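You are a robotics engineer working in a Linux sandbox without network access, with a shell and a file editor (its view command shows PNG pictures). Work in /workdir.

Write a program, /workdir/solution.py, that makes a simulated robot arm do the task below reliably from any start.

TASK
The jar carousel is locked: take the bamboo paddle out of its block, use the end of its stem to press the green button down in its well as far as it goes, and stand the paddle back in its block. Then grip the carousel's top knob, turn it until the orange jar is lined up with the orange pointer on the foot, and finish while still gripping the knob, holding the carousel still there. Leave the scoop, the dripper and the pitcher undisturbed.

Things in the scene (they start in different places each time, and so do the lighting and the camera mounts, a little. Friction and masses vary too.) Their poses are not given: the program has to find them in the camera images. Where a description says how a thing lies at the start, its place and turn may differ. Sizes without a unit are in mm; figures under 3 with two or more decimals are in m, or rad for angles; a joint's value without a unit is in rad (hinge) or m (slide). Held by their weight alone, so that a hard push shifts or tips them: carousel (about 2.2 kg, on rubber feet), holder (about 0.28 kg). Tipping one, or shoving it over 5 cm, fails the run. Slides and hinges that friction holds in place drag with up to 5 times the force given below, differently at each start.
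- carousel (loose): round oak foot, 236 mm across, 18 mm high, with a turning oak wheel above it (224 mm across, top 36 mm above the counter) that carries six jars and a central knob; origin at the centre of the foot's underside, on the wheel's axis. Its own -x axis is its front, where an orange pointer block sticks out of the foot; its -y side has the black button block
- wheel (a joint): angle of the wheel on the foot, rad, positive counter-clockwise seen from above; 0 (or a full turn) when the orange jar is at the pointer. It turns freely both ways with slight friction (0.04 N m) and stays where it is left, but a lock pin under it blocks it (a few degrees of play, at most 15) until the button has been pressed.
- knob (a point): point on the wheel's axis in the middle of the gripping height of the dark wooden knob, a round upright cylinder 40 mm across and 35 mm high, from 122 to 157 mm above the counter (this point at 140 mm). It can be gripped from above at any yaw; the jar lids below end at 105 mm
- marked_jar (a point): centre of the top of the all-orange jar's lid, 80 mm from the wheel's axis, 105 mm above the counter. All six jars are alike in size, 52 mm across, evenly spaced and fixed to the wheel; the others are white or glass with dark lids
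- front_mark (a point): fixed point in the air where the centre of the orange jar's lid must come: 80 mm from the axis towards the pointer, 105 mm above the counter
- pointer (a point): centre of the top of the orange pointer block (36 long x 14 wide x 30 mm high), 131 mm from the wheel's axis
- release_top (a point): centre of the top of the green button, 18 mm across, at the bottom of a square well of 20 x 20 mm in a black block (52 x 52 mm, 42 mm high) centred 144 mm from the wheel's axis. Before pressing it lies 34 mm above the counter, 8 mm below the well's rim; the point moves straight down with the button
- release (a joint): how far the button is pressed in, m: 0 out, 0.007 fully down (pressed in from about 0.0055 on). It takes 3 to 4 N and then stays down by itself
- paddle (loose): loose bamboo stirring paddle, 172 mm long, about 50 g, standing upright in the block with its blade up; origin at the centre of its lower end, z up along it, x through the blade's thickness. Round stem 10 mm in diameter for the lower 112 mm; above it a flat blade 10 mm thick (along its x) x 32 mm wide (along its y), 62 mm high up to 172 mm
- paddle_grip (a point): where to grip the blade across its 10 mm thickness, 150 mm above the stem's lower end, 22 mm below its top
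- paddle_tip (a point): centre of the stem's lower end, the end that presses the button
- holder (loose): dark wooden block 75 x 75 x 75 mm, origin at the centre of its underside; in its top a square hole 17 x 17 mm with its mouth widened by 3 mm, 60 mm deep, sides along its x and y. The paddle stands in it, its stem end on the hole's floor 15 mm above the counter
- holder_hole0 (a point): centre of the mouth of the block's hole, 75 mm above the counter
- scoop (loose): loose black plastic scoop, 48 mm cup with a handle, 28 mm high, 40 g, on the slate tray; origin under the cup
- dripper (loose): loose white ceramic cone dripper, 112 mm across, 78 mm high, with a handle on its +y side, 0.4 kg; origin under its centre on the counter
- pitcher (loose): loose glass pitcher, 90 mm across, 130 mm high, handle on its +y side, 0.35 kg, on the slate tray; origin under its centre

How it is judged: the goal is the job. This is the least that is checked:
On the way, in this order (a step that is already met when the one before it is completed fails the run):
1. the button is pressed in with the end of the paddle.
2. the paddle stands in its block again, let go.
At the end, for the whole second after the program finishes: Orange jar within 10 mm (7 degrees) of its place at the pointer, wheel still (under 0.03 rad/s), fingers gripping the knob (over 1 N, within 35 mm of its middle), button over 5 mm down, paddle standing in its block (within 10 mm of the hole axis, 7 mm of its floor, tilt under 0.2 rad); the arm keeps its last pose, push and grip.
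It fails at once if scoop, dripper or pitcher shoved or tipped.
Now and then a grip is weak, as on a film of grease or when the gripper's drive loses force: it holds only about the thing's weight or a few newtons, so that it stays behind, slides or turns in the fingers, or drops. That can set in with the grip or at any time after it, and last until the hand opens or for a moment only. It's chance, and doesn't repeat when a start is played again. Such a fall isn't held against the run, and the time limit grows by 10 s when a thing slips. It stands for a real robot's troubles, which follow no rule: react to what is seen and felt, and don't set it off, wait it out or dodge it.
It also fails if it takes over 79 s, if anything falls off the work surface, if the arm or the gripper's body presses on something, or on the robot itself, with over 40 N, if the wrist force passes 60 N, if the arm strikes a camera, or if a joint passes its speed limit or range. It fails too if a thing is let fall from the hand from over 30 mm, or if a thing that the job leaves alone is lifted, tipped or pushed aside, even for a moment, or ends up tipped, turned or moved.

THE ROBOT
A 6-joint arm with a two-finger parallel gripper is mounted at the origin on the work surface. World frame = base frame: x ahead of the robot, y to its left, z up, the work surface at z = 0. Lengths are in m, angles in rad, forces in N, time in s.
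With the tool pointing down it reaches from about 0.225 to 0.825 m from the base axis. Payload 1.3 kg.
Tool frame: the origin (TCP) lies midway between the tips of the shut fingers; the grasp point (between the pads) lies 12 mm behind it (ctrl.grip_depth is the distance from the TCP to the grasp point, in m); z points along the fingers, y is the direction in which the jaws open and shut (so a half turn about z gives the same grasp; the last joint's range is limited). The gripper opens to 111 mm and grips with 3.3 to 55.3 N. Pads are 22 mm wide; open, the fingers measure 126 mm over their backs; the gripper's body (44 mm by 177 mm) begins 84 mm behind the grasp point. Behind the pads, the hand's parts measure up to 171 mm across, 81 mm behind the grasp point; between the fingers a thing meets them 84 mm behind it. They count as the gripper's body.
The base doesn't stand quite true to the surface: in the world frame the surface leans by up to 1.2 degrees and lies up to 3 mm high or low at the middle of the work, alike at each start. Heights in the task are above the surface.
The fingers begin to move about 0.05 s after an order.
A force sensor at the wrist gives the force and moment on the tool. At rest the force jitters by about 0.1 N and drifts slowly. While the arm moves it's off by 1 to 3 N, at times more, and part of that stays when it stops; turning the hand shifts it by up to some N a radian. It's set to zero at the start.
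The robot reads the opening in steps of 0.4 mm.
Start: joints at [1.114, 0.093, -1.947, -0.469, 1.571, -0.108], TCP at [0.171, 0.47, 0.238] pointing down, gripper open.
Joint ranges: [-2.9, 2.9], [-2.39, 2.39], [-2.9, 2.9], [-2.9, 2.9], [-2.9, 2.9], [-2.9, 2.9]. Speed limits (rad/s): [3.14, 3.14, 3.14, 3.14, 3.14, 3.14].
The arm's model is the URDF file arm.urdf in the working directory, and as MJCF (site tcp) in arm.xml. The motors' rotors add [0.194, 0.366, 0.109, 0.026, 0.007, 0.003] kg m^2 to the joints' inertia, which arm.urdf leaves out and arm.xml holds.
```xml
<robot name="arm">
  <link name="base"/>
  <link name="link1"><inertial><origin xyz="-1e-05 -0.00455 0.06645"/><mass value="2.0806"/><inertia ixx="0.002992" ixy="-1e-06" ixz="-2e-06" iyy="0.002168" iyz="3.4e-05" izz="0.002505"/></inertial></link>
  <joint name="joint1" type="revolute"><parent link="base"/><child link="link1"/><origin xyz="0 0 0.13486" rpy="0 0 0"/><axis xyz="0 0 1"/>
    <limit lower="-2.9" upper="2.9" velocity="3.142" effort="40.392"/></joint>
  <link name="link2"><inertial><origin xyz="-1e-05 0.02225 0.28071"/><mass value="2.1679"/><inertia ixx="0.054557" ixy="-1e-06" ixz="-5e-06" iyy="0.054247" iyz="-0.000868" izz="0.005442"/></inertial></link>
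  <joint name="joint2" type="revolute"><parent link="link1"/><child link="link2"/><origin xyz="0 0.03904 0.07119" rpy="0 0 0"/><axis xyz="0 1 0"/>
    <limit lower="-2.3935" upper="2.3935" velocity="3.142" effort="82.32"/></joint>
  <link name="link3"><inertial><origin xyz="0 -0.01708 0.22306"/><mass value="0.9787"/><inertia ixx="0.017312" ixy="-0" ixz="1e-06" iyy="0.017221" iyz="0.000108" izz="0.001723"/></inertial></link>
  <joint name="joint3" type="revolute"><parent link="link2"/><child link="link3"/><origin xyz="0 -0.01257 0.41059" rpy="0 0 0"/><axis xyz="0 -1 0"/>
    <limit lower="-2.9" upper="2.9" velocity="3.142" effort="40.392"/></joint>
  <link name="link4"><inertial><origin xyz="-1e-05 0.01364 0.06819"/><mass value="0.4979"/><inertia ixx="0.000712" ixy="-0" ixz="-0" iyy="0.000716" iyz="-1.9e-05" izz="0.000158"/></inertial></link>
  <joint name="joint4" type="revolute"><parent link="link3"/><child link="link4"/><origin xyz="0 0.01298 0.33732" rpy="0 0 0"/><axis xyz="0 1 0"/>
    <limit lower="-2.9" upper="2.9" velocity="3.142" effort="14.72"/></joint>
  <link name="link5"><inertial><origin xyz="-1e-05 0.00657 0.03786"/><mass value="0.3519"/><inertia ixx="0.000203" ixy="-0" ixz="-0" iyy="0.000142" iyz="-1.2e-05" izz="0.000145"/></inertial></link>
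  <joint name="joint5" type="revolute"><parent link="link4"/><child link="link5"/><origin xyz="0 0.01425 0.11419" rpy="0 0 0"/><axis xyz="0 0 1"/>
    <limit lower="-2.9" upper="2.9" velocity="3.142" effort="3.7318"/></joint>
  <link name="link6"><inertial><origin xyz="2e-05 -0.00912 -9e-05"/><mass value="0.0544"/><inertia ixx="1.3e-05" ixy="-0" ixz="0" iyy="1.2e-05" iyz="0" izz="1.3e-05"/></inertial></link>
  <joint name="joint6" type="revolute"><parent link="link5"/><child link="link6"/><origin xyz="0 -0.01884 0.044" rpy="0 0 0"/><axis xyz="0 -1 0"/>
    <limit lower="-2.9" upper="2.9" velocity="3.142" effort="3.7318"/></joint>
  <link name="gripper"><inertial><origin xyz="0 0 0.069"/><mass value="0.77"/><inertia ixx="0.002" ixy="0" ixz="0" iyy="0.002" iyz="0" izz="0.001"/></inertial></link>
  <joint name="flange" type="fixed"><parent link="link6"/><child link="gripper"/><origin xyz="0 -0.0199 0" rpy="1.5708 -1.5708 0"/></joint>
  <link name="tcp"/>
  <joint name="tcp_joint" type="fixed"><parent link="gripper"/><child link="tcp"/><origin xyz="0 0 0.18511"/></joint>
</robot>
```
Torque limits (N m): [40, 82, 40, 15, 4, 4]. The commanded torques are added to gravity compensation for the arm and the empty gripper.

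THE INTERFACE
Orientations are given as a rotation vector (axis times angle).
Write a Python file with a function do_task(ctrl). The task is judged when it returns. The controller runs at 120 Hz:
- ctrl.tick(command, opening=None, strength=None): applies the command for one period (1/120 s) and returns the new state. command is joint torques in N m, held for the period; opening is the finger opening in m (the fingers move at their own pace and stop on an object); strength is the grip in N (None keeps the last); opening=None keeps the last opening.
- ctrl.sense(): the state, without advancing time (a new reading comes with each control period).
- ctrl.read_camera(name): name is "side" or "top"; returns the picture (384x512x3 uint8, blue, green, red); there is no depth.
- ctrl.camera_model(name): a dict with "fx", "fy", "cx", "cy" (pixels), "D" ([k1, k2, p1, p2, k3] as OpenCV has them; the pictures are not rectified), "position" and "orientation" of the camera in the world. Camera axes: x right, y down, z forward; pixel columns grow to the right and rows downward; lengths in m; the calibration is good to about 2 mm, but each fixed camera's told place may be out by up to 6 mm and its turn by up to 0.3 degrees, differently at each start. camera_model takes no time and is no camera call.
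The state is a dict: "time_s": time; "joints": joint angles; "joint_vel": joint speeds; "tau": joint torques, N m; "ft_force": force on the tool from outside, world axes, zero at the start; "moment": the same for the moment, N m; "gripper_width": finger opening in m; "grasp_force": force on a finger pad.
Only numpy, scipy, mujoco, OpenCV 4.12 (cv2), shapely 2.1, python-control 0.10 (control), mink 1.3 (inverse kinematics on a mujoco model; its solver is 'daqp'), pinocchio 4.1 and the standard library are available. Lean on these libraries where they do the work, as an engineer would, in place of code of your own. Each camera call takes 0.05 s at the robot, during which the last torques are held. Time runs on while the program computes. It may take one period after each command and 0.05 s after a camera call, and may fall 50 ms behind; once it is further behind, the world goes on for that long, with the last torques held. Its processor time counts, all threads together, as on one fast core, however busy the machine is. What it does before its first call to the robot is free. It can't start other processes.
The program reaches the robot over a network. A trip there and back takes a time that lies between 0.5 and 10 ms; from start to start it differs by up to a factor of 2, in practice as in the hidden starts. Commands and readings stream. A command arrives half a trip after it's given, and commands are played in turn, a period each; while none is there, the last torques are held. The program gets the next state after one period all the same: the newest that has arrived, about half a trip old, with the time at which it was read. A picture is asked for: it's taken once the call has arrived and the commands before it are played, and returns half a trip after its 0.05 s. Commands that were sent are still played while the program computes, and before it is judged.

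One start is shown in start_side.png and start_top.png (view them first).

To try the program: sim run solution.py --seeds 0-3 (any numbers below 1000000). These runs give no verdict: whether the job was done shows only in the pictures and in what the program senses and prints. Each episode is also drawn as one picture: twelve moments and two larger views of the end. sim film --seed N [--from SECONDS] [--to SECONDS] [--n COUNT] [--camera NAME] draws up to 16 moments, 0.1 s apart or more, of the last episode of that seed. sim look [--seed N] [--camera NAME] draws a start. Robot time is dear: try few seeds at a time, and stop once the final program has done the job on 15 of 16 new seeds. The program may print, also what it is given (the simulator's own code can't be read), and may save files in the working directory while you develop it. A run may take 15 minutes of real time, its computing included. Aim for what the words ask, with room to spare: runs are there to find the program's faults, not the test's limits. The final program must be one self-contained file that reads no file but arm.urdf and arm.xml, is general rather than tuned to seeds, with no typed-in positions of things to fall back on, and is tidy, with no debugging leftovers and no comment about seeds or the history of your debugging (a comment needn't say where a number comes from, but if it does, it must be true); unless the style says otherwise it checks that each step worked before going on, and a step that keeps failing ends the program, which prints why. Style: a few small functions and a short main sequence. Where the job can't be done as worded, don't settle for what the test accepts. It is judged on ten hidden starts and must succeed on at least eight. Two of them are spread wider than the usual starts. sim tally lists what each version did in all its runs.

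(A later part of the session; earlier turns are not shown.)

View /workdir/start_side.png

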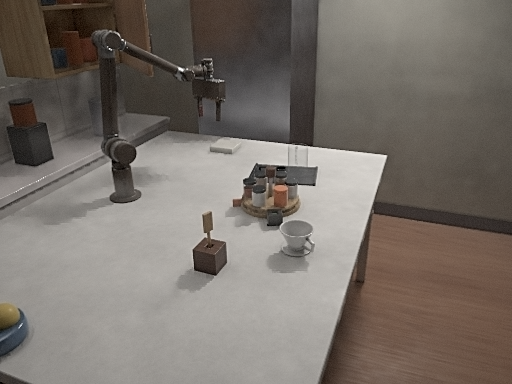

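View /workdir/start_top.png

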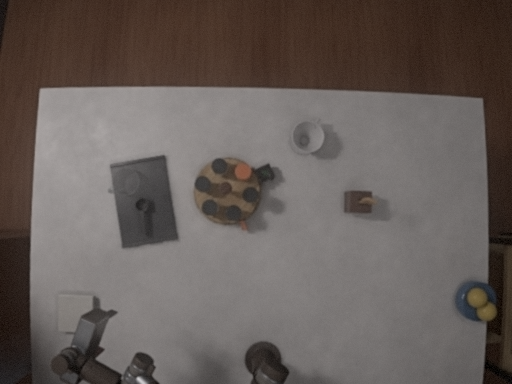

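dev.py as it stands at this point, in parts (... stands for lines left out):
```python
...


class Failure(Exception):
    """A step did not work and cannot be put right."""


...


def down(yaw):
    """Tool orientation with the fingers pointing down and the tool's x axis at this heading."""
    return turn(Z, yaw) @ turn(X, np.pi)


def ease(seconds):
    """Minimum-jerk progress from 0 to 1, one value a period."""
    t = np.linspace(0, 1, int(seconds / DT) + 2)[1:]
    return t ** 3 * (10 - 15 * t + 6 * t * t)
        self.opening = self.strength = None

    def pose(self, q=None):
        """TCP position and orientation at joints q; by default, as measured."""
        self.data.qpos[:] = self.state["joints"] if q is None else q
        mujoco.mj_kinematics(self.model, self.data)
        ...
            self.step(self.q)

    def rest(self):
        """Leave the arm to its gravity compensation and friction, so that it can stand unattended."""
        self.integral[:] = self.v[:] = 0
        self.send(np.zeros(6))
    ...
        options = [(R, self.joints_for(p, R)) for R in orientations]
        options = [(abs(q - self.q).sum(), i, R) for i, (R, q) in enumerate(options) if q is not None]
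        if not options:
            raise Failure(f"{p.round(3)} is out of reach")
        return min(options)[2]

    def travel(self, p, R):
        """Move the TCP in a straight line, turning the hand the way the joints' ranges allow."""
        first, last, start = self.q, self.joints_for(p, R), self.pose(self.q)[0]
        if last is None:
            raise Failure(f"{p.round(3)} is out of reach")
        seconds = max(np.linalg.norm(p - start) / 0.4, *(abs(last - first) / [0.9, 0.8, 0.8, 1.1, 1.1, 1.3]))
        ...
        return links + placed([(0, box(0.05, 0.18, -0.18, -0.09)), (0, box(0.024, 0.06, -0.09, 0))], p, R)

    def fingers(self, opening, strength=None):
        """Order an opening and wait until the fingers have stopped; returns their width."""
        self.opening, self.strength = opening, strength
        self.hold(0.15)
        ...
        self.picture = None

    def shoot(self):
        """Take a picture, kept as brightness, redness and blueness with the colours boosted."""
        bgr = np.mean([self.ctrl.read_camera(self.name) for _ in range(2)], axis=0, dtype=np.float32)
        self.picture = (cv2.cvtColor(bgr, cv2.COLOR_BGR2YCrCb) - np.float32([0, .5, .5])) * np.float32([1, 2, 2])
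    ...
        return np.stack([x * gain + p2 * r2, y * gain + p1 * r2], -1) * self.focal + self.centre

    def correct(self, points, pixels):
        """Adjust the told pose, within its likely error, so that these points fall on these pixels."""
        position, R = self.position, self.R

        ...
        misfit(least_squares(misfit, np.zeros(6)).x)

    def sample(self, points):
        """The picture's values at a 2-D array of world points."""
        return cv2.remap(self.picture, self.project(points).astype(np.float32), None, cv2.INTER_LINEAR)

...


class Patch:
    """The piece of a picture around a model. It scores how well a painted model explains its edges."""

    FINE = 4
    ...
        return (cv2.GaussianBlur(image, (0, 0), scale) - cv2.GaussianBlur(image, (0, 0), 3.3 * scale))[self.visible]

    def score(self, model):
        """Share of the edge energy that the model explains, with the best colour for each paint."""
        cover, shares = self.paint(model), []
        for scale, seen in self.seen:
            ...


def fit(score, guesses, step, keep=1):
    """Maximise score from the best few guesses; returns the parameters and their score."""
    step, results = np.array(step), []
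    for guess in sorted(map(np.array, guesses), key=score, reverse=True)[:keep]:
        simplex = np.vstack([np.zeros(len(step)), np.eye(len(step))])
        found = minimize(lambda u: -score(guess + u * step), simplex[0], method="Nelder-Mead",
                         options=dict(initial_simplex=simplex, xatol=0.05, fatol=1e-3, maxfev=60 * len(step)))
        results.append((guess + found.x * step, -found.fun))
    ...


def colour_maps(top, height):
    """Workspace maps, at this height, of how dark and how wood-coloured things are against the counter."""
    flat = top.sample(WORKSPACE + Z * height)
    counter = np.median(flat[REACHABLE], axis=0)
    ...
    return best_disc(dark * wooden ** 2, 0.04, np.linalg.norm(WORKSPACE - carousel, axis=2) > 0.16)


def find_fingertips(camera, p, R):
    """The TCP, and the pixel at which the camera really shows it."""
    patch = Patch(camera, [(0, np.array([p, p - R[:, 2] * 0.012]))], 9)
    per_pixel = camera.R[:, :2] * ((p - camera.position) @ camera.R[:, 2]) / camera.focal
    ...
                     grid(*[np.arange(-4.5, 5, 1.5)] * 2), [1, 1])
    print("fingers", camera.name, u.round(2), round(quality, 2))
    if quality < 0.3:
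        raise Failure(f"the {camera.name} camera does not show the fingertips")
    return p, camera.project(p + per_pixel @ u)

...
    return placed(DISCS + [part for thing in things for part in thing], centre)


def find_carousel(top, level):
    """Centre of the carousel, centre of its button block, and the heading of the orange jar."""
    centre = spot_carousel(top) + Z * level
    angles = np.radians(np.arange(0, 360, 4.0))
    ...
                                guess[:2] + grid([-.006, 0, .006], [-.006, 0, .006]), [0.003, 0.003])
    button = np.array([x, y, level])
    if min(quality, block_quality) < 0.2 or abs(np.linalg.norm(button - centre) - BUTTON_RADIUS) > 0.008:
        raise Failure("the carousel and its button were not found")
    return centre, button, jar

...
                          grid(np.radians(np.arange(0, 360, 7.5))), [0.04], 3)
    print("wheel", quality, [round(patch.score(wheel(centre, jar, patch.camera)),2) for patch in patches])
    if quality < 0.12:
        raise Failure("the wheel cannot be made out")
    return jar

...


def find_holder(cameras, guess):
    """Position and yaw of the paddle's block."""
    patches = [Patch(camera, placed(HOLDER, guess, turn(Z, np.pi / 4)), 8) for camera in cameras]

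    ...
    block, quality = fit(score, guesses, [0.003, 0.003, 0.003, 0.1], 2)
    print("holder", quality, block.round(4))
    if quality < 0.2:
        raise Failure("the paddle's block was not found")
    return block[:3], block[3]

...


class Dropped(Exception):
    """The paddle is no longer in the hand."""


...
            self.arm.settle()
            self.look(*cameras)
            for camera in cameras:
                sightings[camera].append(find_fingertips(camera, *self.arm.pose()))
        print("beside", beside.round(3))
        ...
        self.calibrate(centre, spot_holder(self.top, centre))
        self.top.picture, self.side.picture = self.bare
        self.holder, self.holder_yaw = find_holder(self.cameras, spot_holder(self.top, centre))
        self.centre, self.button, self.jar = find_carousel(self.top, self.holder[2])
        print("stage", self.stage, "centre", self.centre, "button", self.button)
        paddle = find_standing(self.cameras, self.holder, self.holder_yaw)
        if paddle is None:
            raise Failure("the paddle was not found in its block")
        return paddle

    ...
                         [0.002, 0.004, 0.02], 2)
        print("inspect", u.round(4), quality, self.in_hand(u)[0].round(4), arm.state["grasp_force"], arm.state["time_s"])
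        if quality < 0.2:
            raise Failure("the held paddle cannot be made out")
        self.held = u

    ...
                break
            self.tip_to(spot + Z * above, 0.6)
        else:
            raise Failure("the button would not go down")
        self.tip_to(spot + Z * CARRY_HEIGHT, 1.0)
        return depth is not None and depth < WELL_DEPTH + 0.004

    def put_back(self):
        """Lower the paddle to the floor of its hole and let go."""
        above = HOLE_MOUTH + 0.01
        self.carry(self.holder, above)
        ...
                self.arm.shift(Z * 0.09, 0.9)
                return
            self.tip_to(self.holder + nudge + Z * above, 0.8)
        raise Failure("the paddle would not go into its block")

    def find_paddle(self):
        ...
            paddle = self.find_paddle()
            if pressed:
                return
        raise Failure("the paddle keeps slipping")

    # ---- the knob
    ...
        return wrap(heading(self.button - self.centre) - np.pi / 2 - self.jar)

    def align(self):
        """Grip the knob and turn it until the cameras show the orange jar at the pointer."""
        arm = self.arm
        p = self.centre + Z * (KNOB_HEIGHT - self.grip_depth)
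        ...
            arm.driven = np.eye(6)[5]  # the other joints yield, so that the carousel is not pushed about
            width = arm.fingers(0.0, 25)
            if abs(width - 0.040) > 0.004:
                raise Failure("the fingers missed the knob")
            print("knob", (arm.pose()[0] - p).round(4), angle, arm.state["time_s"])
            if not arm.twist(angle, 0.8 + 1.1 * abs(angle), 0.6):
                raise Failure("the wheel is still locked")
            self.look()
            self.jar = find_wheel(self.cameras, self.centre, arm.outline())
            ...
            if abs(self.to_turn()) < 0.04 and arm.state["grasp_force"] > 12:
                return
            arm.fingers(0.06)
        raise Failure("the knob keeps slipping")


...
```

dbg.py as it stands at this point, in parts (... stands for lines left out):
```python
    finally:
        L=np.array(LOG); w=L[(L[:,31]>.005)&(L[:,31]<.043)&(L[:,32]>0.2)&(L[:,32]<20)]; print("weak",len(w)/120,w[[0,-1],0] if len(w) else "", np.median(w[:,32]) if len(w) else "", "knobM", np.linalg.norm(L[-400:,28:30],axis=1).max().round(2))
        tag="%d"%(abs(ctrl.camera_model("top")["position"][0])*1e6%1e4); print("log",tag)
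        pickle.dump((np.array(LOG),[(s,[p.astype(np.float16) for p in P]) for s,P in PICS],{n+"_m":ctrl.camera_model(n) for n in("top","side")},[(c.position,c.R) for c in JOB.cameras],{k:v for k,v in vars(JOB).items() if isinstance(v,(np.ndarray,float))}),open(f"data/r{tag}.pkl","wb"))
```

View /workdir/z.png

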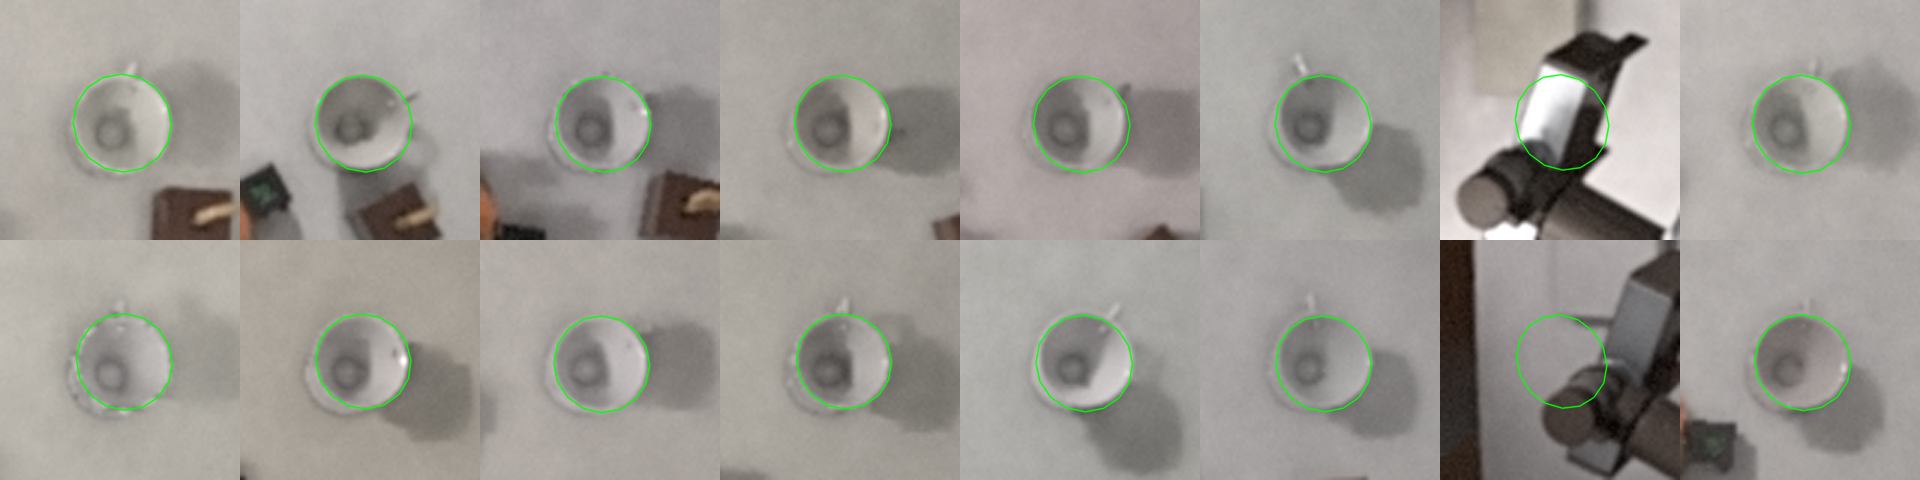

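```bash
cd /workdir; cat > solution.py <<'E'
"""Unlock the jar carousel with the paddle, put the paddle back, and turn the orange jar to the pointer.

Things are located by painting simple models over the pictures, after the cameras have been
corrected on the robot's own fingertips. Depths are found by feel.
"""
import copy
import itertools

import cv2
import mink
import mujoco
import numpy as np
from scipy.optimize import least_squares, minimize
from scipy.spatial.transform import Rotation

cv2.setNumThreads(1)
DT = 1 / 120
X, Y, Z = np.eye(3)


class Failure(Exception):
    """A step did not work and cannot be put right."""


class Dropped(Exception):
    """The paddle is no longer in the hand."""


# ---------------------------------------------------------------- geometry

def turn(axis, angle):
    return Rotation.from_rotvec(np.multiply(axis, angle)).as_matrix()


def wrap(angle):
    return (angle + np.pi) % (2 * np.pi) - np.pi


def heading(vector):
    return np.arctan2(vector[1], vector[0])


def radial(angle):
    return np.stack([np.cos(angle), np.sin(angle), np.zeros_like(angle)], -1)


def apart(points, point):
    """Horizontal distance."""
    return np.linalg.norm((points - point)[..., :2], axis=-1)


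def down(yaw):
    """Tool orientation with the fingers pointing down and the tool's x axis at this heading."""
    return turn(Z, yaw) @ turn(X, np.pi)


def grid(*axes):
    return np.stack(np.meshgrid(*axes, indexing="ij"), -1).reshape(-1, len(axes))


def box(x, y, z0, z1):
    return grid([-x / 2, x / 2], [-y / 2, y / 2], [z0, z1])


def cylinder(diameter, z0, z1, sides=16):
    rim = radial(np.arange(sides) * 2 * np.pi / sides) * diameter / 2
    return np.vstack([rim + Z * z0, rim + Z * z1])


def placed(model, p, R=np.eye(3)):
    """A model is a list of (paint, corners of a convex part), painted in order. Paint -1 is background."""
    return [(paint, corners @ R.T + p) for paint, corners in model]


HALF_TURN = turn(Z, np.pi)
FINGERS = [(0, np.vstack([box(0.018, 0.0115, -0.001, -0.001), box(0.022, 0.018, -0.06, -0.06)]))]
PADDLE = [(3, cylinder(0.010, 0, 0.112, 8)), (3, box(0.010, 0.032, 0.110, 0.172))]
HOLDER = [(0, box(0.075, 0.075, 0, 0.075)), (1, box(0.075, 0.075, 0.075, 0.075)),
          (2, box(0.021, 0.021, 0.075, 0.075))]
BUTTON = [(1, box(0.052, 0.052, 0, 0.042)), (3, cylinder(0.018, 0.036, 0.036))]
DISCS = [(0, cylinder(0.236, 0.003, 0.018, 32)), (0, cylinder(0.224, 0.02, 0.036, 32))]
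JAR, LID, KNOB = cylinder(0.050, 0.036, 0.095), cylinder(0.052, 0.094, 0.105), cylinder(0.040, 0.122, 0.157)
JAR_RADIUS, POINTER_RADIUS, BUTTON_RADIUS = 0.080, 0.131, 0.144
HOLE_FLOOR, HOLE_MOUTH, WELL_RIM, KNOB_HEIGHT = 0.015, 0.075, 0.042, 0.140
WELL_DEPTH = 0.015  # from the rim to the button when it is fully down
PADDLE_GRIP, BLADE_MIDDLE = 0.150, 0.141
SHOW_HEIGHT = 0.24  # of the fingertips, clear of everything on the counter
CARRY_HEIGHT = 0.125  # of the paddle's end, clear of the jars


# ---------------------------------------------------------------- the arm

def ease(seconds):
    """Minimum-jerk progress from 0 to 1, one value a period."""
    t = np.linspace(0, 1, int(seconds / DT) + 2)[1:]
    return t ** 3 * (10 - 15 * t + 6 * t * t)


class Arm:
    """A position loop around a PI speed loop, with inertia and friction fed forward."""

    POSITION_GAIN = np.array([5., 10, 10, 12, 6, 10])
    SPEED_GAIN = np.array([32., 62, 23, 3.6, 0.8, 0.25])
    INTEGRAL_GAIN = SPEED_GAIN * [6, 7, 8, 10, 10, 15]
    DRY_FRICTION = np.array([1.4, 5.2, 2.4, 0.95, 0.10, 0.11])
    VISCOUS_FRICTION = np.array([1.1, 2.3, 1.6, 0.7, 0.4, 0.4])
    MEAN_SPEED = np.array([0.9, 0.8, 0.8, 1.1, 1.1, 1.3])

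    def __init__(self, ctrl):
        self.ctrl = ctrl
        self.model = mujoco.MjModel.from_xml_path("arm.xml")
        self.model.opt.gravity[:] = 0
        self.data = mujoco.MjData(self.model)
        self.config, self.task = mink.Configuration(self.model), mink.FrameTask("tcp", "site", 1.0, 0.5)
        self.state = ctrl.sense()
        self.q, self.v, self.integral = self.state["joints"].copy(), np.zeros(6), np.zeros(6)
        self.wrench, self.driven = np.zeros(6), np.ones(6)
        self.opening = self.strength = None

    def pose(self, q=None):
        """TCP position and orientation at joints q; by default, as measured."""
        self.data.qpos[:] = self.state["joints"] if q is None else q
        mujoco.mj_kinematics(self.model, self.data)
        return self.data.site_xpos[0].copy(), self.data.site_xmat[0].reshape(3, 3).copy()

    def outline(self):
        """The forearm, wrist and hand as a rough model, for masking them out of pictures."""
        p, R = self.pose()
        joints, cube = self.data.xpos[3:8], box(0.09, 0.09, -0.045, 0.045)
        links = [(0, np.vstack([a + cube, b + cube])) for a, b in zip(joints, joints[1:])]
        return links + placed([(0, box(0.05, 0.18, -0.18, -0.09)), (0, box(0.024, 0.06, -0.09, 0))], p, R)

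    def solve(self, p, R, q, steps=1):
        self.config.update(q)
        self.task.set_target(mink.SE3.from_rotation_and_translation(mink.SO3.from_matrix(R), p))
        for _ in range(steps):
            step = mink.solve_ik(self.config, [self.task], 1.0, "daqp", 1e-6)
            self.config.integrate_inplace(step, 0.3 / max(0.3, abs(step).max()))
        return self.config.q.copy()

    def joints_for(self, p, R):
        """Elbow-up joints for this pose, or None if it is out of reach or near a singularity."""
        roll = np.clip(wrap(heading(p) - heading(R[:, 1]) - np.pi / 2), -2.7, 2.7)
        q = self.solve(p, R, np.array([heading(p), 0.1, -1.95, -0.48, np.pi / 2, roll]), 14)
        at, facing = self.pose(q)
        reached = np.linalg.norm(at - p) < 1e-3 and np.linalg.norm(facing - R) < 0.01
        roomy = (abs(q) < self.model.jnt_range[:, 1] - 0.1).all() and np.sin(q[4]) > 0.3 and q[2] < -0.3
        return q if reached and roomy else None

    def nearest(self, poses):
        """Of these poses, the reachable one that takes the least joint motion."""
        options = [(pose, self.joints_for(*pose)) for pose in poses]
        options = [(pose, abs(q - self.q).sum()) for pose, q in options if q is not None]
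        if not options:
            raise Failure(f"{poses[0][0].round(3)} is out of reach")
        return min(options, key=lambda option: option[1])[0]

    def send(self, torque):
        self.state = self.ctrl.tick(torque * self.driven, self.opening, self.strength)
        self.wrench += 0.25 * (np.r_[self.state["ft_force"], self.state["moment"]] - self.wrench)

    def step(self, q, push=0.0):
        """Track the joint reference q for one period, pushing down with this force."""
        v, jacobian = (q - self.q) / DT, np.zeros((3, 6))
        self.data.qpos[:], self.data.qvel[:] = q, v
        self.data.qacc[:] = np.clip((v - self.v) / DT, -10, 10)
        mujoco.mj_inverse(self.model, self.data)
        mujoco.mj_jacSite(self.model, self.data, jacobian, None, 0)
        wanted = v + self.POSITION_GAIN * (self.q - self.state["joints"])
        lag = wanted - self.state["joint_vel"]
        self.integral += self.INTEGRAL_GAIN * lag * self.driven * DT
        friction = self.DRY_FRICTION * np.tanh(wanted / 0.01) + self.VISCOUS_FRICTION * v
        self.q, self.v = q, v
        self.send(self.data.qfrc_inverse + self.SPEED_GAIN * lag + self.integral + friction - push * jacobian[2])

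    def rest(self):
        """Leave the arm to its gravity compensation and friction, so that it can stand unattended."""
        self.integral[:] = self.v[:] = 0
        self.send(np.zeros(6))

    def hold(self, seconds):
        """Stand still; returns the wrist sensor's mean reading over the second half of the wait."""
        readings = []
        for _ in range(int(seconds / DT)):
            self.step(self.q)
            readings.append(self.wrench.copy())
        return np.mean(readings[len(readings) // 2:], axis=0)

    def settle(self):
        """Wait, a second at most, until a point well beyond the fingertips keeps to its place."""
        calm = 0
        for _ in range(int(1.0 / DT)):
            self.step(self.q)
            (p, R), (wanted, facing) = self.pose(), self.pose(self.q)
            calm = calm + 1 if apart(p + 0.14 * R[:, 2], wanted + 0.14 * facing[:, 2]) < 0.0012 else 0
            if calm > 0.15 / DT:
                break

    def travel(self, p, R):
        """Move the TCP in a straight line, turning the hand the way the joints' ranges allow."""
        first, last, start = self.q, self.joints_for(p, R), self.pose(self.q)[0]
        if last is None:
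            raise Failure(f"{p.round(3)} is out of reach")
        self.integral[:] = 0
        for s in ease(0.5 + max(np.linalg.norm(p - start) / 0.4, *(abs(last - first) / self.MEAN_SPEED))):
            self.step(self.solve(start + s * (p - start), self.pose(first + s * (last - first))[1], self.q))

    def shift(self, offset, seconds):
        start, R = self.pose(self.q)
        self.integral[:] = 0
        for s in ease(seconds):
            self.step(self.solve(start + s * offset, R, self.q))

    def feel(self, distance, speed, force):
        """Go down, this far at most, until something pushes back with this force. True if it did."""
        zero, (p, R), gone = self.hold(0.25), self.pose(self.q), 0.0
        for tick in range(int(distance / speed / DT) + 120):
            load = self.wrench[2] - zero[2]
            if load > force or p[2] - self.pose()[0][2] > distance:
                break
            gone += min(0.15 * tick * DT, 0.008 if load > 3 else speed) * DT
            self.step(self.solve(p - Z * gone, R, self.q), push=0.85 * max(load - 2, 0))
        self.q = self.solve(np.r_[p[:2], self.pose()[0][2]], R, self.q, 2)
        self.rest()
        return load > force

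    def twist(self, angle, seconds, limit):
        """Turn the last joint, anticlockwise from above. Stops and gives False if the moment passes the limit."""
        zero, start = self.hold(0.1), self.q
        for s in ease(seconds):
            self.step(start - np.eye(6)[5] * s * angle)
            if abs(self.wrench[5] - zero[5]) > limit:
                self.q = self.state["joints"].copy()
                return False
        self.hold(0.3)
        return True

    def fingers(self, opening, strength=None):
        """Order an opening and wait until the fingers have stopped; returns their width."""
        self.opening, self.strength = opening, strength
        self.hold(0.15)
        for _ in range(20):
            before = self.state["gripper_width"]
            self.hold(0.1)
            if abs(self.state["gripper_width"] - before) < 0.0005:
                break
        return self.state["gripper_width"]


# ---------------------------------------------------------------- cameras and model fitting

class Camera:
    def __init__(self, ctrl, name):
        told = ctrl.camera_model(name)
        self.ctrl, self.name = ctrl, name
        self.position, self.R = told["position"], Rotation.from_rotvec(told["orientation"]).as_matrix()
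        self.focal, self.centre = np.array([told["fx"], told["fy"]]), np.array([told["cx"], told["cy"]])
        self.distortion = told["D"]
        self.picture = self.first = None

    def shoot(self):
        """Take a picture, kept as brightness, redness and blueness with the colours boosted."""
        bgr = np.mean([self.ctrl.read_camera(self.name) for _ in range(2)], axis=0, dtype=np.float32)
        self.picture = (cv2.cvtColor(bgr, cv2.COLOR_BGR2YCrCb) - np.float32([0, .5, .5])) * np.float32([1, 2, 2])
        if self.first is None:
            self.first = self.picture

    def with_picture(self, picture):
        other = copy.copy(self)
        other.picture = picture
        return other

    def project(self, points):
        local = (points - self.position) @ self.R
        x, y = local[..., 0] / local[..., 2], local[..., 1] / local[..., 2]
        k1, k2, p1, p2, k3 = self.distortion
        r2 = x * x + y * y
        gain = 1 + r2 * (k1 + r2 * (k2 + r2 * k3)) + 2 * (p1 * y + p2 * x)
        return np.stack([x * gain + p2 * r2, y * gain + p1 * r2], -1) * self.focal + self.centre

    def sample(self, points):
        """The picture's values at a 2-D array of world points."""
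        return cv2.remap(self.picture, self.project(points).astype(np.float32), None, cv2.INTER_LINEAR)

    def correct(self, points, pixels):
        """Adjust the told pose, within its likely error, so that these points fall on these pixels."""
        position, R = self.position, self.R

        def misfit(u):
            self.position, self.R = position + 0.0035 * u[:3], turn(u[3:], 0.003) @ R
            return np.r_[u, (self.project(np.array(points)) - pixels).ravel() / 0.15]

        misfit(least_squares(misfit, np.zeros(6)).x)


class Patch:
    """The piece of a picture around a model. It scores how well a painted model explains its edges."""

    FINE = 4

    def __init__(self, camera, model, margin, hidden_by=(), tinted=False):
        pixels = camera.project(np.vstack([corners for _, corners in model]))
        size = camera.picture.shape[1::-1]
        self.corner = np.clip(pixels.min(0) - margin, 0, np.subtract(size, 8)).astype(int)
        end = np.clip(pixels.max(0) + margin + 1, self.corner + 8, size).astype(int)
        self.camera, self.size = camera, tuple(end - self.corner)
        self.visible = cv2.dilate(self.paint(hidden_by).sum(2), np.ones((5, 5))) < 0.1
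        piece = camera.picture[self.corner[1]:end[1], self.corner[0]:end[0]]
        self.seen = {0.6: self.edges(piece, 0.6)}
        self.clutter = self.seen[0.6].std()
        if tinted:  # colour is blurrier than brightness, so it is also compared alone at a coarser scale
            self.seen[1.2] = self.edges(piece[..., 1:], 1.2)

    def paint(self, model):
        canvas = np.zeros((self.size[1] * self.FINE, self.size[0] * self.FINE, 4), np.uint8)
        for paint, corners in model:
            pixels = (self.camera.project(corners) - self.corner + 0.5) * self.FINE - 0.5
            hull = cv2.convexHull(np.round(pixels * 16).astype(np.int32))
            cv2.fillConvexPoly(canvas, hull, [255 * (paint == i) for i in range(4)], cv2.LINE_8, 4)
        cover = cv2.resize(canvas, self.size, interpolation=cv2.INTER_AREA)
        return cv2.GaussianBlur(cover / np.float32(255), (0, 0), 0.6)

    def edges(self, image, scale):
        return (cv2.GaussianBlur(image, (0, 0), scale) - cv2.GaussianBlur(image, (0, 0), 3.3 * scale))[self.visible]

    def score(self, model):
        """Share of the edge energy that the model explains, with the best colour for each paint."""
        cover, shares = self.paint(model), []
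        for scale, seen in self.seen.items():
            drawn = self.edges(cover, scale)
            overlap = drawn.T @ seen
            colours = np.linalg.solve(drawn.T @ drawn + 1e-2 * np.eye(4), overlap)
            shares.append((colours * overlap).sum() / ((seen ** 2).sum() + 1))
        return float(np.mean(shares))


def mean_score(patches, model):
    return np.mean([patch.score(model) for patch in patches])


def fit(score, guesses, step, keep=1):
    """Maximise score from the best few guesses; returns the parameters and their score."""
    simplex, results = np.vstack([np.zeros(len(step)), np.eye(len(step))]), []
    for guess in sorted(guesses, key=score, reverse=True)[:keep]:
        found = minimize(lambda u: -score(guess + u * step), simplex[0], method="Nelder-Mead",
                         options=dict(initial_simplex=simplex, xatol=0.05, fatol=1e-3, maxfev=60 * len(step)))
        results.append((guess + found.x * step, -found.fun))
    return max(results, key=lambda result: result[1])


# ---------------------------------------------------------------- spotting things roughly, from above

CELL = 0.004
WORKSPACE = grid(np.arange(225) * CELL, np.arange(-175, 175) * CELL, [0]).reshape(225, 350, 3)
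REACHABLE = abs(apart(WORKSPACE, 0) - 0.52) < 0.3


def colour_maps(top, height):
    """Workspace maps, at this height, of how dark and how wood-coloured things are against the counter."""
    flat = top.sample(WORKSPACE + Z * height)
    counter = np.median(flat[REACHABLE], axis=0)
    tint = flat[..., 1:] / (flat[..., :1] + 20) - counter[1:] / (counter[0] + 20)
    return np.clip(1 - flat[..., 0] / counter[0], 0, 1), np.clip(tint[..., 0] - tint[..., 1], 0, 0.3)


def best_circle(image, radius, allowed=True, thickness=cv2.FILLED):
    """The place in a workspace map where a disc, or a ring, of this radius holds the most."""
    cells = round(radius / CELL)
    circle = cv2.circle(np.zeros((2 * cells + 5,) * 2), (cells + 2,) * 2, cells, 1.0, thickness)
    return WORKSPACE.reshape(-1, 3)[(cv2.filter2D(image, -1, circle) * (allowed & REACHABLE)).argmax()].copy()


def spot_carousel(top):
    return best_circle(colour_maps(top, 0.03)[1], 0.115)


def spot_holder(top, carousel):
    dark, wooden = colour_maps(top, 0.06)
    return best_circle(dark * wooden ** 2, 0.04, apart(WORKSPACE, carousel) > 0.16)


def spot_dripper(top, allowed):
    dark = cv2.GaussianBlur(colour_maps(top, 0.078)[0], (0, 0), 0.7)
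    brightness = cv2.GaussianBlur(top.sample(WORKSPACE + Z * 0.078)[..., 0], (0, 0), 0.7)
    ridges = np.minimum(abs(cv2.Laplacian(brightness, -1)), 3)
    return best_circle(ridges, 0.055, allowed & (cv2.blur(dark, (25, 25)) < 0.3), thickness=2)


# ---------------------------------------------------------------- locating things exactly

def find_fingertips(camera, p, R):
    """The TCP, and the pixel at which the camera really shows it."""
    patch = Patch(camera, [(0, np.array([p, p - R[:, 2] * 0.012]))], 9)
    per_pixel = camera.R[:, :2] * ((p - camera.position) @ camera.R[:, 2]) / camera.focal
    u, quality = fit(lambda u: patch.score(placed(FINGERS, p + per_pixel @ u, R)),
                     grid(*[np.arange(-4.5, 5, 1.5)] * 2), [1, 1])
    if quality < 0.3:
        raise Failure(f"the {camera.name} camera does not show the fingertips")
    return p, camera.project(p + per_pixel @ u)


def wheel(centre, jar, camera):
    """Model of the wheel with its orange jar at this heading, painted from far to near."""
    spots = JAR_RADIUS * radial(jar + np.arange(6) * np.pi / 3)
    things = [[(2, JAR + spots[0]), (2, LID + spots[0])], [(3, KNOB)]]
    things += [[(-1, JAR + spot), (1, LID + spot)] for spot in spots[1:]]
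    things.sort(key=lambda thing: -np.linalg.norm(thing[-1][1].mean(0) + centre - camera.position))
    return placed(sum(things, DISCS), centre)


def find_carousel(top, level):
    """Centre of the carousel, centre of its button block, and the heading of the orange jar."""
    angles, offsets = np.radians(np.arange(0, 360, 4.0)), [-0.007, 0, 0.007]

    def ring(radius, height, lead=0.0):
        return top.sample((centre + radius * radial(angles + lead) + Z * height)[None])[0]

    def with_block(u):
        spot = np.r_[u, level]
        return placed(DISCS, centre) + placed(BUTTON, spot, turn(Z, heading(spot - centre)))

    centre = spot_carousel(top) + Z * level
    jar = angles[sum(ring(JAR_RADIUS, 0.105, lead)[:, 1] for lead in (-0.14, 0, 0.14)).argmax()]
    patch = Patch(top, placed(DISCS, centre), 6)
    (x, y, jar), quality = fit(lambda u: patch.score(wheel(np.r_[u[:2], level], u[2], top)),
                               np.r_[centre[:2], jar] + grid(offsets, offsets, [-.15, 0, .15]), [0.003, 0.003, 0.05])
    centre = np.array([x, y, level])
    pointer = ring(POINTER_RADIUS + 0.006, 0.03, -np.pi / 2)[:, 1]
    block = np.mean([ring(BUTTON_RADIUS + 0.01, WELL_RIM, lead)[:, 0] for lead in (-0.1, 0, 0.1)], axis=0)
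    guess = centre + BUTTON_RADIUS * radial(angles[(pointer - block).argmax()])
    patch = Patch(top, placed(BUTTON, guess), 6, wheel(centre, jar, top)[len(DISCS):])
    button, block_quality = fit(lambda u: patch.score(with_block(u)), guess[:2] + grid(offsets, offsets), [0.003] * 2)
    if min(quality, block_quality) < 0.2 or abs(apart(button, centre[:2]) - BUTTON_RADIUS) > 0.008:
        raise Failure("the carousel and its button were not found")
    return centre, np.r_[button, level], jar


def find_jar(cameras, centre, hidden_by):
    """Heading of the orange jar, from whatever of the wheel the arm leaves in sight."""
    patches = [Patch(camera, wheel(centre, 0.0, camera), 3, hidden_by, tinted=True) for camera in cameras]
    (jar,), quality = fit(lambda u: np.mean([patch.score(wheel(centre, u[0], patch.camera)) for patch in patches]),
                          grid(np.radians(np.arange(0, 360, 7.5))), [0.04], keep=3)
    if quality < 0.15:
        raise Failure("the wheel cannot be made out")
    return jar


def holder_model(holder, yaw, lean):
    """The block with the paddle in it; lean is the sideways offset of the paddle's grip point, and its yaw."""
    offset = np.r_[lean[:2], 0]
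    tip = holder + Z * HOLE_FLOOR - 0.24 * offset  # it leans about the middle of the hole
    axes = turn(np.cross(Z, offset), 1.24 / PADDLE_GRIP) @ turn(Z, lean[2])
    showing = [(3, cylinder(0.010, HOLE_MOUTH - HOLE_FLOOR, 0.112, 8)), PADDLE[1]]
    return placed(HOLDER, holder, turn(Z, yaw)) + placed(showing, tip, axes)


def find_holder(cameras, guess):
    """Position and yaw of the paddle's block."""
    patches = [Patch(camera, placed(HOLDER, guess, turn(Z, np.pi / 4)), 8) for camera in cameras]
    guesses = np.r_[guess, 0] + grid(*[[-0.007, 0, 0.007]] * 3, np.arange(6) * np.pi / 12)
    u, quality = fit(lambda u: mean_score(patches, holder_model(u[:3], u[3], np.zeros(3))),
                     guesses, [0.003, 0.003, 0.003, 0.1], keep=2)
    if quality < 0.2:
        raise Failure("the paddle's block was not found")
    return u[:3], u[3]


def find_standing(cameras, holder, yaw):
    """The paddle's lean if it stands in its block, else None."""
    patches = [Patch(camera, placed(PADDLE[1:], holder + Z * HOLE_FLOOR), 9, tinted=True) for camera in cameras]
    lean, quality = fit(lambda u: mean_score(patches, holder_model(holder, yaw, u)) - 100 * u[:2] @ u[:2],
                        grid(*[[-0.01, 0, 0.01]] * 2, np.arange(8) * np.pi / 8), [0.003, 0.003, 0.2], keep=2)
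    gain = quality - mean_score(patches, placed(HOLDER, holder, turn(Z, yaw)))
    return lean if gain > 0.12 and np.linalg.norm(lean[:2]) < 0.024 else None


def find_fallen(cameras, level):
    """Tip and axes of the paddle lying or leaning somewhere, from what has changed since the first pictures."""
    def pose(u):
        axes = turn(Z, u[3]) @ turn(Y, np.pi / 2 - u[4]) @ turn(Z, u[5])
        return u[:3] - axes[:, 2] * BLADE_MIDDLE, axes

    top, angles = cameras[0], np.radians(np.arange(0, 360, 3.0))
    new_wood = np.maximum(colour_maps(top, 0.01)[1] - colour_maps(top.with_picture(top.first), 0.01)[1], 0)
    blade = best_circle(new_wood, 0.02) + Z * 0.01
    changes = [camera.with_picture(camera.picture - camera.first) for camera in cameras]
    rays = changes[0].sample(blade - np.linspace(0.03, 0.12, 20)[:, None, None] * radial(angles))
    along = angles[(rays[..., 1] - rays[..., 2]).sum(0).argmax()]
    guesses = []
    for rise, roll, veer in grid(np.arange(-0.2, 1.3, 0.1), np.arange(4) * np.pi / 4, [-0.08, 0, 0.08]):
        height = level + 0.005 + max(BLADE_MIDDLE * np.sin(rise), 0.03 * np.sin(-rise))
        sight = (top.position - blade) / (top.position - blade)[2]
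        guesses.append(np.r_[blade + sight * (height - blade[2]), along + veer, rise, roll])
    patches = [Patch(camera, sum((placed(PADDLE, *pose(u)) for u in guesses), []), 4, tinted=True)
               for camera in changes]
    u, quality = fit(lambda u: mean_score(patches, placed(PADDLE, *pose(u))), guesses,
                     [0.004, 0.004, 0.004, 0.04, 0.05, 0.3], keep=2)
    if quality < 0.15:
        raise Failure("the paddle fell and cannot be seen")
    return pose(u)


# ---------------------------------------------------------------- the job

class Job:
    """The robot, what it knows of the scene, and the steps of the job."""

    def __init__(self, ctrl):
        self.arm, self.grip_depth = Arm(ctrl), ctrl.grip_depth
        self.top, self.side = self.cameras = Camera(ctrl, "top"), Camera(ctrl, "side")
        self.home = self.arm.pose()

    def look(self, *cameras):
        self.arm.rest()
        for camera in cameras or self.cameras:
            camera.shoot()
        self.arm.rest()

    # ---- surveying

    def clear_view(self, near, cameras, poses_at):
        """A reachable pose, out of poses_at(spot), near this point and seen against bare counter."""
        def cost(p):
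            spans = {self.top: [p], self.side: [p + Z * 0.04, p - Z * 0.15]}
            return 4 * apart(p, near) + sum(
                Patch(camera.with_picture(camera.first), [(0, np.array(spans[camera]))], 14).clutter
                for camera in cameras)

        self.arm.rest()
        spots = [r * radial(heading(near) + a) + Z * SHOW_HEIGHT
                 for r, a in grid(np.arange(0.36, 0.55, 0.03), np.arange(-0.6, 0.51, 0.1))]
        for p in sorted(spots, key=cost):
            if any(self.arm.joints_for(*pose) is not None for pose in poses_at(p)):
                return self.arm.nearest(poses_at(p))
        raise Failure("there is no place to show the hand to the cameras")

    def show_fingertips(self, near, tilt, cameras):
        """Show the shut fingers, tilted away from the side camera; returns each camera's sighting of them."""
        def poses_at(p):
            R = turn(Z, heading(self.side.position - p)) @ turn(Y, tilt) @ down(0)
            return [(p, R), (p, R @ HALF_TURN)]

        self.arm.opening = 0.0
        self.arm.travel(*self.clear_view(near, cameras, poses_at))
        self.arm.settle()
        self.look(*cameras)
        return [find_fingertips(camera, *self.arm.pose()) for camera in cameras]

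    def survey(self):
        """Correct the cameras on either side of the work, then locate the things in the first pictures."""
        self.look()
        carousel = spot_carousel(self.top)
        holder = spot_holder(self.top, carousel)
        self.between = (carousel + 2 * holder) / 3
        first, = self.show_fingertips(turn(Z, 0.4) @ carousel, 0.9, [self.top])
        second, from_side = self.show_fingertips(self.between, -0.9, self.cameras)
        self.top.correct(*zip(first, second))
        self.side.correct(*zip(from_side))
        views = [camera.with_picture(camera.first) for camera in self.cameras]
        self.holder, self.holder_yaw = find_holder(views, spot_holder(views[0], carousel))
        self.centre, self.button, self.jar = find_carousel(views[0], self.holder[2])
        self.lean = find_standing(views, self.holder, self.holder_yaw)
        if self.lean is None:
            raise Failure("the paddle was not found in its block")

    # ---- holding the paddle

    def in_hand(self, grip):
        """The paddle's pose in the tool frame; grip is its sideways shift, slide and swing between the pads."""
        swing = turn(Y, grip[2])
        tip = swing @ [grip[0], 0, PADDLE_GRIP + grip[1]] - Z * self.grip_depth
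        return tip, swing @ down(0 if self.edgewise else np.pi / 2)

    def paddle_end(self):
        p, R = self.arm.pose(self.arm.q)
        return p + R @ self.in_hand(self.grip)[0]

    def upright(self, end, yaws):
        """Hand poses that hold the paddle upright with its end here."""
        turns = [down(yaw) @ turn(Y, -self.grip[2]) for yaw in yaws]
        return [(end - R @ self.in_hand(self.grip)[0], R) for R in turns]

    def check_held(self):
        if self.arm.state["gripper_width"] < 0.005:
            raise Dropped

    def take(self):
        """Grip the standing paddle's blade from above."""
        arm, yaw = self.arm, self.lean[2] + np.pi / 2
        along = radial(yaw) * (self.lean[:2] @ radial(yaw)[:2])  # the pads right any lean across the blade
        p = self.holder + along + Z * (HOLE_FLOOR + PADDLE_GRIP - self.grip_depth + 0.07)
        arm.opening = 0.06
        arm.travel(*arm.nearest([(p, down(yaw)), (p, down(yaw + np.pi))]))
        arm.shift(-Z * 0.07, 0.9)
        arm.settle()
        arm.fingers(0.0, 45)
        self.grip, self.edgewise = np.zeros(3), False

    def inspect(self):
        """Lift the paddle, show it to the side camera and measure how it sits between the pads."""
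        def poses_at(p):
            yaw = heading(self.side.position - p) + np.pi / 2
            return self.upright(np.r_[p[:2], CARRY_HEIGHT], [yaw, yaw + np.pi])

        def model(grip):
            return placed(placed(PADDLE, *self.in_hand(grip)) + FINGERS, p, R)

        arm = self.arm
        self.check_held()
        rise = max(CARRY_HEIGHT - self.paddle_end()[2], SHOW_HEIGHT - arm.pose()[0][2])
        arm.shift(Z * rise, min(0.4 + 11 * rise, 1.7))
        self.check_held()
        arm.travel(*self.clear_view(self.between, [self.side], poses_at))
        arm.settle()
        self.look(self.side)
        self.check_held()
        p, R = arm.pose()
        patch = Patch(self.side, [model(self.grip + [0, 0.03, swing])[0] for swing in (-0.3, 0.3)], 4, tinted=True)
        guesses = self.grip + grid([0], np.arange(-0.05, 0.035, 0.01), np.arange(-0.3, 0.31, 0.03))
        self.grip, quality = fit(lambda grip: patch.score(model(grip)), guesses, [0.002, 0.004, 0.02], keep=2)
        if quality < 0.2:
            raise Failure("the held paddle cannot be made out")

    def tries_at(self, spot, height):
        """Hold the paddle's end over a spot for try after try: twice after measuring the grip, then all around it."""
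        for _ in range(2):
            self.inspect()
            yaws = heading(self.arm.pose()[1][:, 1]) + np.arange(8) * np.pi / 4
            self.arm.travel(*self.arm.nearest(self.upright(spot + Z * CARRY_HEIGHT, yaws)))
            self.check_held()
            self.end_to(spot + Z * height)
            yield spot
        for angle in np.radians([0, 180, 60, 240, 120, 300]):
            yield spot + 0.006 * radial(angle)

    def end_to(self, point):
        offset = point - self.paddle_end()
        if np.linalg.norm(offset) > 0.001:
            self.arm.shift(offset, 0.6 + 5 * np.linalg.norm(offset))

    def probe(self, spot, start, end, speed, force):
        """Lower the paddle's end at this spot from one height to another; returns where it was stopped, or None."""
        self.end_to(np.r_[self.paddle_end()[:2], spot[2] + start])
        self.end_to(spot + Z * start)
        self.arm.settle()
        self.check_held()
        stopped = self.arm.feel(start - end, speed, force)
        self.check_held()
        return self.paddle_end()[2] - spot[2] if stopped else None

    def press(self):
        """Press the button home, and prove it by feeling for the well's rim. False if the paddle slips."""
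        above = WELL_RIM + 0.009
        on_rim = self.button + 0.018 * radial(heading(self.button - self.centre))
        for spot in self.tries_at(self.button, above):
            if self.grip[1] > 0.012:  # too little of the blade is left between the pads
                return False
            bottom = self.probe(spot, above, WELL_RIM - WELL_DEPTH - 0.009, 0.018, 24)
            rim = None if bottom is None else self.probe(on_rim, above, WELL_RIM - 0.009, 0.012, 6)
            if rim is None or rim - bottom > WELL_DEPTH + 0.004:
                return False
            print(f"The paddle went {1000 * (rim - bottom):.1f} mm into the well.")
            if rim - bottom > WELL_DEPTH - 0.001:
                return True
        raise Failure("the button would not go down")

    def put_back(self):
        """Lower the paddle to the floor of its hole and let go."""
        above = HOLE_MOUTH + 0.01
        for spot in self.tries_at(self.holder, above):
            floor = self.probe(spot, above, HOLE_FLOOR - 0.006, 0.04, 7)
            if floor is None or floor < HOLE_FLOOR + 0.012:  # a weak grip slides instead of pushing back
                self.arm.fingers(0.06)
                return
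        raise Failure("the paddle would not go into its block")

    # ---- a fallen paddle

    def grasp_for(self, tip, axes):
        """A hand pose on the fallen paddle that is clear of the other things and lets it be stood up again."""
        free = ((apart(WORKSPACE, self.centre) > 0.17) & (apart(WORKSPACE, self.holder) > 0.09)
                & (apart(WORKSPACE, self.home[0]) > 0.3))
        dripper = spot_dripper(self.top.with_picture(self.top.first), free) + Z * self.holder[2]
        obstacles = [(self.centre, 0.122, 0.04), (self.centre, 0.11, 0.11), (self.centre, 0.03, 0.162),
                     (self.button, 0.038, 0.046), (self.holder, 0.054, 0.079), (dripper, 0.085, 0.083)]
        hand = np.vstack([grid([-0.01, 0.01], [-0.035, -0.027, 0.027, 0.035], np.linspace(-0.09, 0, 7)),
                          grid([-0.023, 0.023], np.linspace(-0.09, 0.09, 9), [-0.092, -0.13, -0.17])])
        for slide, swing, sign, self.edgewise, flip in itertools.product(
                [-0.015, 0.005, -0.05], np.arange(0, 1.35, 0.1), [1, -1], [False, True], [np.eye(3), HALF_TURN]):
            held_tip, held_axes = self.in_hand([0, slide, sign * swing])
            R = axes @ flip @ held_axes.T
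            p = tip - R @ held_tip
            p[2] = max(p[2], self.holder[2] + 0.004)
            points = hand @ R.T + p
            blocked = any(((apart(points, at) < radius) & (points[:, 2] < at[2] + height)).any()
                          for at, radius, height in obstacles)
            if R[2, 2] < -0.8 and not blocked and self.arm.joints_for(p, R) is not None:
                return p, R, sign * swing
        raise Failure("the paddle fell where the hand cannot get at it")

    def pick_up(self):
        """Find the fallen paddle, with the arm out of the way as in the first pictures, and grip it."""
        arm = self.arm
        arm.opening = 0.111
        arm.travel(*self.home)
        self.look()
        self.holder, self.holder_yaw = find_holder(self.cameras, self.holder)
        tip, axes = find_fallen(self.cameras, self.holder[2])
        p, R, swing = self.grasp_for(tip, axes)
        arm.opening = 0.055
        arm.travel(np.r_[p[:2], SHOW_HEIGHT], R)
        arm.shift(Z * (p[2] + 0.02 - SHOW_HEIGHT), 1.3)
        arm.settle()
        if arm.feel(0.025, 0.025, 5):
            arm.shift(Z * 0.001, 0.3)
        arm.fingers(0.0, 45)
        p, R = arm.pose()
        side, _, length = turn(Y, -swing) @ (R.T @ (tip - p) + Z * self.grip_depth)
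        self.grip = np.array([side, length - PADDLE_GRIP, swing])

    # ---- the main steps

    def to_turn(self):
        return wrap(heading(self.button - self.centre) - np.pi / 2 - self.jar)

    def over_knob(self, height):
        self.arm.travel(self.centre + Z * height, down(heading(self.centre) - self.to_turn() / 2))

    def check_standing(self):
        """Withdraw to above the knob and look whether the paddle stands in its block."""
        self.arm.opening = 0.07
        self.arm.shift(Z * max(SHOW_HEIGHT - self.arm.pose()[0][2], 0.01), 0.9)
        self.over_knob(SHOW_HEIGHT - 0.01)
        self.look()
        self.lean = find_standing(self.cameras, self.holder, self.holder_yaw)

    def unlock(self):
        """Press the button with the paddle and stand the paddle back, gripping it afresh after a slip."""
        pressed = False
        for _ in range(5):
            try:
                if self.lean is None:
                    self.pick_up()
                else:
                    self.take()
                    pressed = self.press()
                self.put_back()
            except Dropped:
                print("The paddle left the hand.")
            self.check_standing()
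            if pressed and self.lean is not None:
                return
        raise Failure("the paddle keeps slipping")

    def align(self):
        """Grip the knob and turn it until the cameras show the orange jar at the pointer."""
        arm = self.arm
        for _ in range(5):
            self.over_knob(KNOB_HEIGHT - self.grip_depth)
            arm.settle()
            arm.rest()
            arm.driven = np.eye(6)[5]  # the other joints go slack, so that they do not fight the carousel
            if abs(arm.fingers(0.0, 25) - 0.040) > 0.004:
                raise Failure("the fingers missed the knob")
            free = arm.twist(self.to_turn(), 0.8 + 1.1 * abs(self.to_turn()), limit=0.6)
            self.look()
            self.jar = find_jar(self.cameras, self.centre, arm.outline())
            arm.rest()
            print(f"The orange jar is {np.degrees(self.to_turn()):.1f} degrees from the pointer.")
            if abs(self.to_turn()) < 0.04 and arm.state["grasp_force"] > 12:
                return
            arm.fingers(0.06)
            arm.driven = np.ones(6)
        raise Failure("the knob keeps slipping" if free else "the wheel is still locked")


def do_task(ctrl):
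    job = Job(ctrl)
    try:
        job.survey()
        job.unlock()
        job.align()
        print("Done.")
    except Failure as failure:
        job.arm.rest()
        print("Stopped:", failure)
E
cat > dbg.py <<'E'

import pickle, traceback, sys
LOG=[];PICS=[];HOOK=lambda arm:None
_send=Arm.send
def send(self,u):
    o,st=self.opening,self.strength
    HOOK(self); _send(self,u); s=self.state
    self.opening,self.strength=o,st
    p,R=self.pose(); pr,Rr=self.pose(self.q)
    LOG.append(np.r_[s["time_s"],self.q,s["joints"],s["joint_vel"],p,p+R[:,2]*.138-pr-Rr[:,2]*.138,s["ft_force"],s["moment"],s["gripper_width"],s["grasp_force"]])
Arm.send=send
_look=Job.look
def look(self,*c):
    global JOB; JOB=self
    _look(self,*c); PICS.append((self.arm.state,[c.picture for c in self.cameras]))
Job.look=look
_fit=fit
def fit(*a,**k):
    u,q=_fit(*a,**k); n=sys._getframe(1).f_code.co_name
    if n not in("find_carousel","find_fingertips") or q<.3: print("  %.1f"%LOG[-1][0],n,np.round(u,4).tolist(),round(q,2))
    return u,q
PHASE={}
def trace(n):
    f=getattr(Job,n)
    def g(self,*a):
        PHASE.setdefault(n,[]).append(self.arm.state["time_s"]); r=f(self,*a)
        if n in("probe","grasp_for","pick_up","press"): print("  %.1f"%LOG[-1][0],n,r if n!="grasp_for" else (r[0].round(3),r[1][:,2].round(2),r[2],self.edgewise))
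        return r
    setattr(Job,n,g)
for n in("probe","grasp_for","pick_up","press","take","put_back","inspect","align","end_to"): trace(n)
_do=do_task
def do_task(ctrl):
    try: _do(ctrl)
    except Exception: print(traceback.format_exc())
    finally:
        L=np.array(LOG)
        tag="%d"%(abs(ctrl.camera_model("top")["position"][0])*1e6%1e4); print("log",tag)
        pickle.dump((L,[(s,[p.astype(np.float16) for p in P]) for s,P in PICS],{n+"_m":ctrl.camera_model(n) for n in("top","side")},[(c.position,c.R) for c in JOB.cameras],{k:v for k,v in vars(JOB).items() if isinstance(v,(np.ndarray,float))}),open(f"data/r{tag}.pkl","wb"))
E
cat > inj_drop.py <<'E'
def HOOK(arm):   # test only: let go of the paddle once, part-way to the inspection spot
    if "inspect" in PHASE and 2.9<arm.state["time_s"]-PHASE["inspect"][0]<3.3: arm.opening=0.016
E
cat solution.py dbg.py inj_drop.py > dev.py; sim run dev.py --seeds 20-22 | cut -c1-170
```

```text
seed 20: ran (6.29 s, 0.28 s of it while the program computed)
  peaks (forces smoothed over 0.04 s; joint_speed as a share of its limit): {'wrist_N': 3.05, 'joint_speed': 0.52}
  printed:
      4.7 find_holder [-0.0046, 0.4071, 0.0011, 1.427] 0.03
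    Stopped: the paddle's block was not found
    log 6008
seed 21: ran (13.51 s, 0.6 s of it while the program computed)
  peaks (forces smoothed over 0.04 s; joint_speed as a share of its limit): {'wrist_N': 3.05, 'joint_speed': 0.6}
  printed:
      4.6 find_holder [0.5771, -0.2705, 0.0045, 0.4045] 0.64
      4.6 find_standing [0.0009, 0.0007, 0.7062] 0.8
      12.1 inspect [-0.0109, 0.0399, -0.0146] 0.13
    Stopped: the held paddle cannot be made out
    log 5467
seed 22: ran (66.57 s, 2.2 s of it while the program computed)
  peaks (forces smoothed over 0.04 s; joint_speed as a share of its limit): {'wrist_N': 25.0, 'joint_speed': 0.66}
  printed:
      4.4 find_holder [0.6282, -0.15, 0.0037, -0.1021] 0.5
      4.4 find_standing [0.0005, 0.0015, -0.1184] 0.46
      11.3 inspect [-0.0009, 0.0003, 0.0097] 0.76
    The paddle left the hand.
      16.6 find_standing [-0.0011, -0.0025, 1.6741] 0.39
      18.8 find_holder [0.6285, -0.15, 0.004, -0.1192] 0.41
      18.8 find_fallen [0.4584, -0.083, 0.0067, 1.7661, -0.0095, -0.0818] 0.65
      18.8 grasp_for (array([ 0.461, -0.092,  0.008]), array([ 0.13, -0.26, -0.96]), np.float64(1.3), True)
      25.0 pick_up None
      29.3 inspect [-0.0114, -0.0158, 1.3001] 0.79
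      33.7 probe 0.015045493204635716
      37.0 find_standing [0.0031, 0.0007, 1.441] 0.44
      42.9 inspect [-0.0002, -0.0, -0.0056] 0.77
      47.2 probe 0.027088063149317877
      50.2 probe 0.04273209197444601
    The paddle went 15.6 mm into the well.
      50.2 press True
      52.6 inspect [-0.0007, 0.0005, -0.0019] 0.75
      56.9 probe 0.015136974752440495
      59.8 find_standing [0.0028, 0.0008, 2.0653] 0.45
      65.1 find_jar [2.956] 0.49
    The orange jar is -1.0 degrees from the pointer.
    Done.
    log 8124
seed 20 drawn, picture: /workdir/pics/film_44_20.png
seed 21 drawn, picture: /workdir/pics/film_44_21.png
seed 22 drawn, picture: /workdir/pics/film_44_22.png
3 run
```

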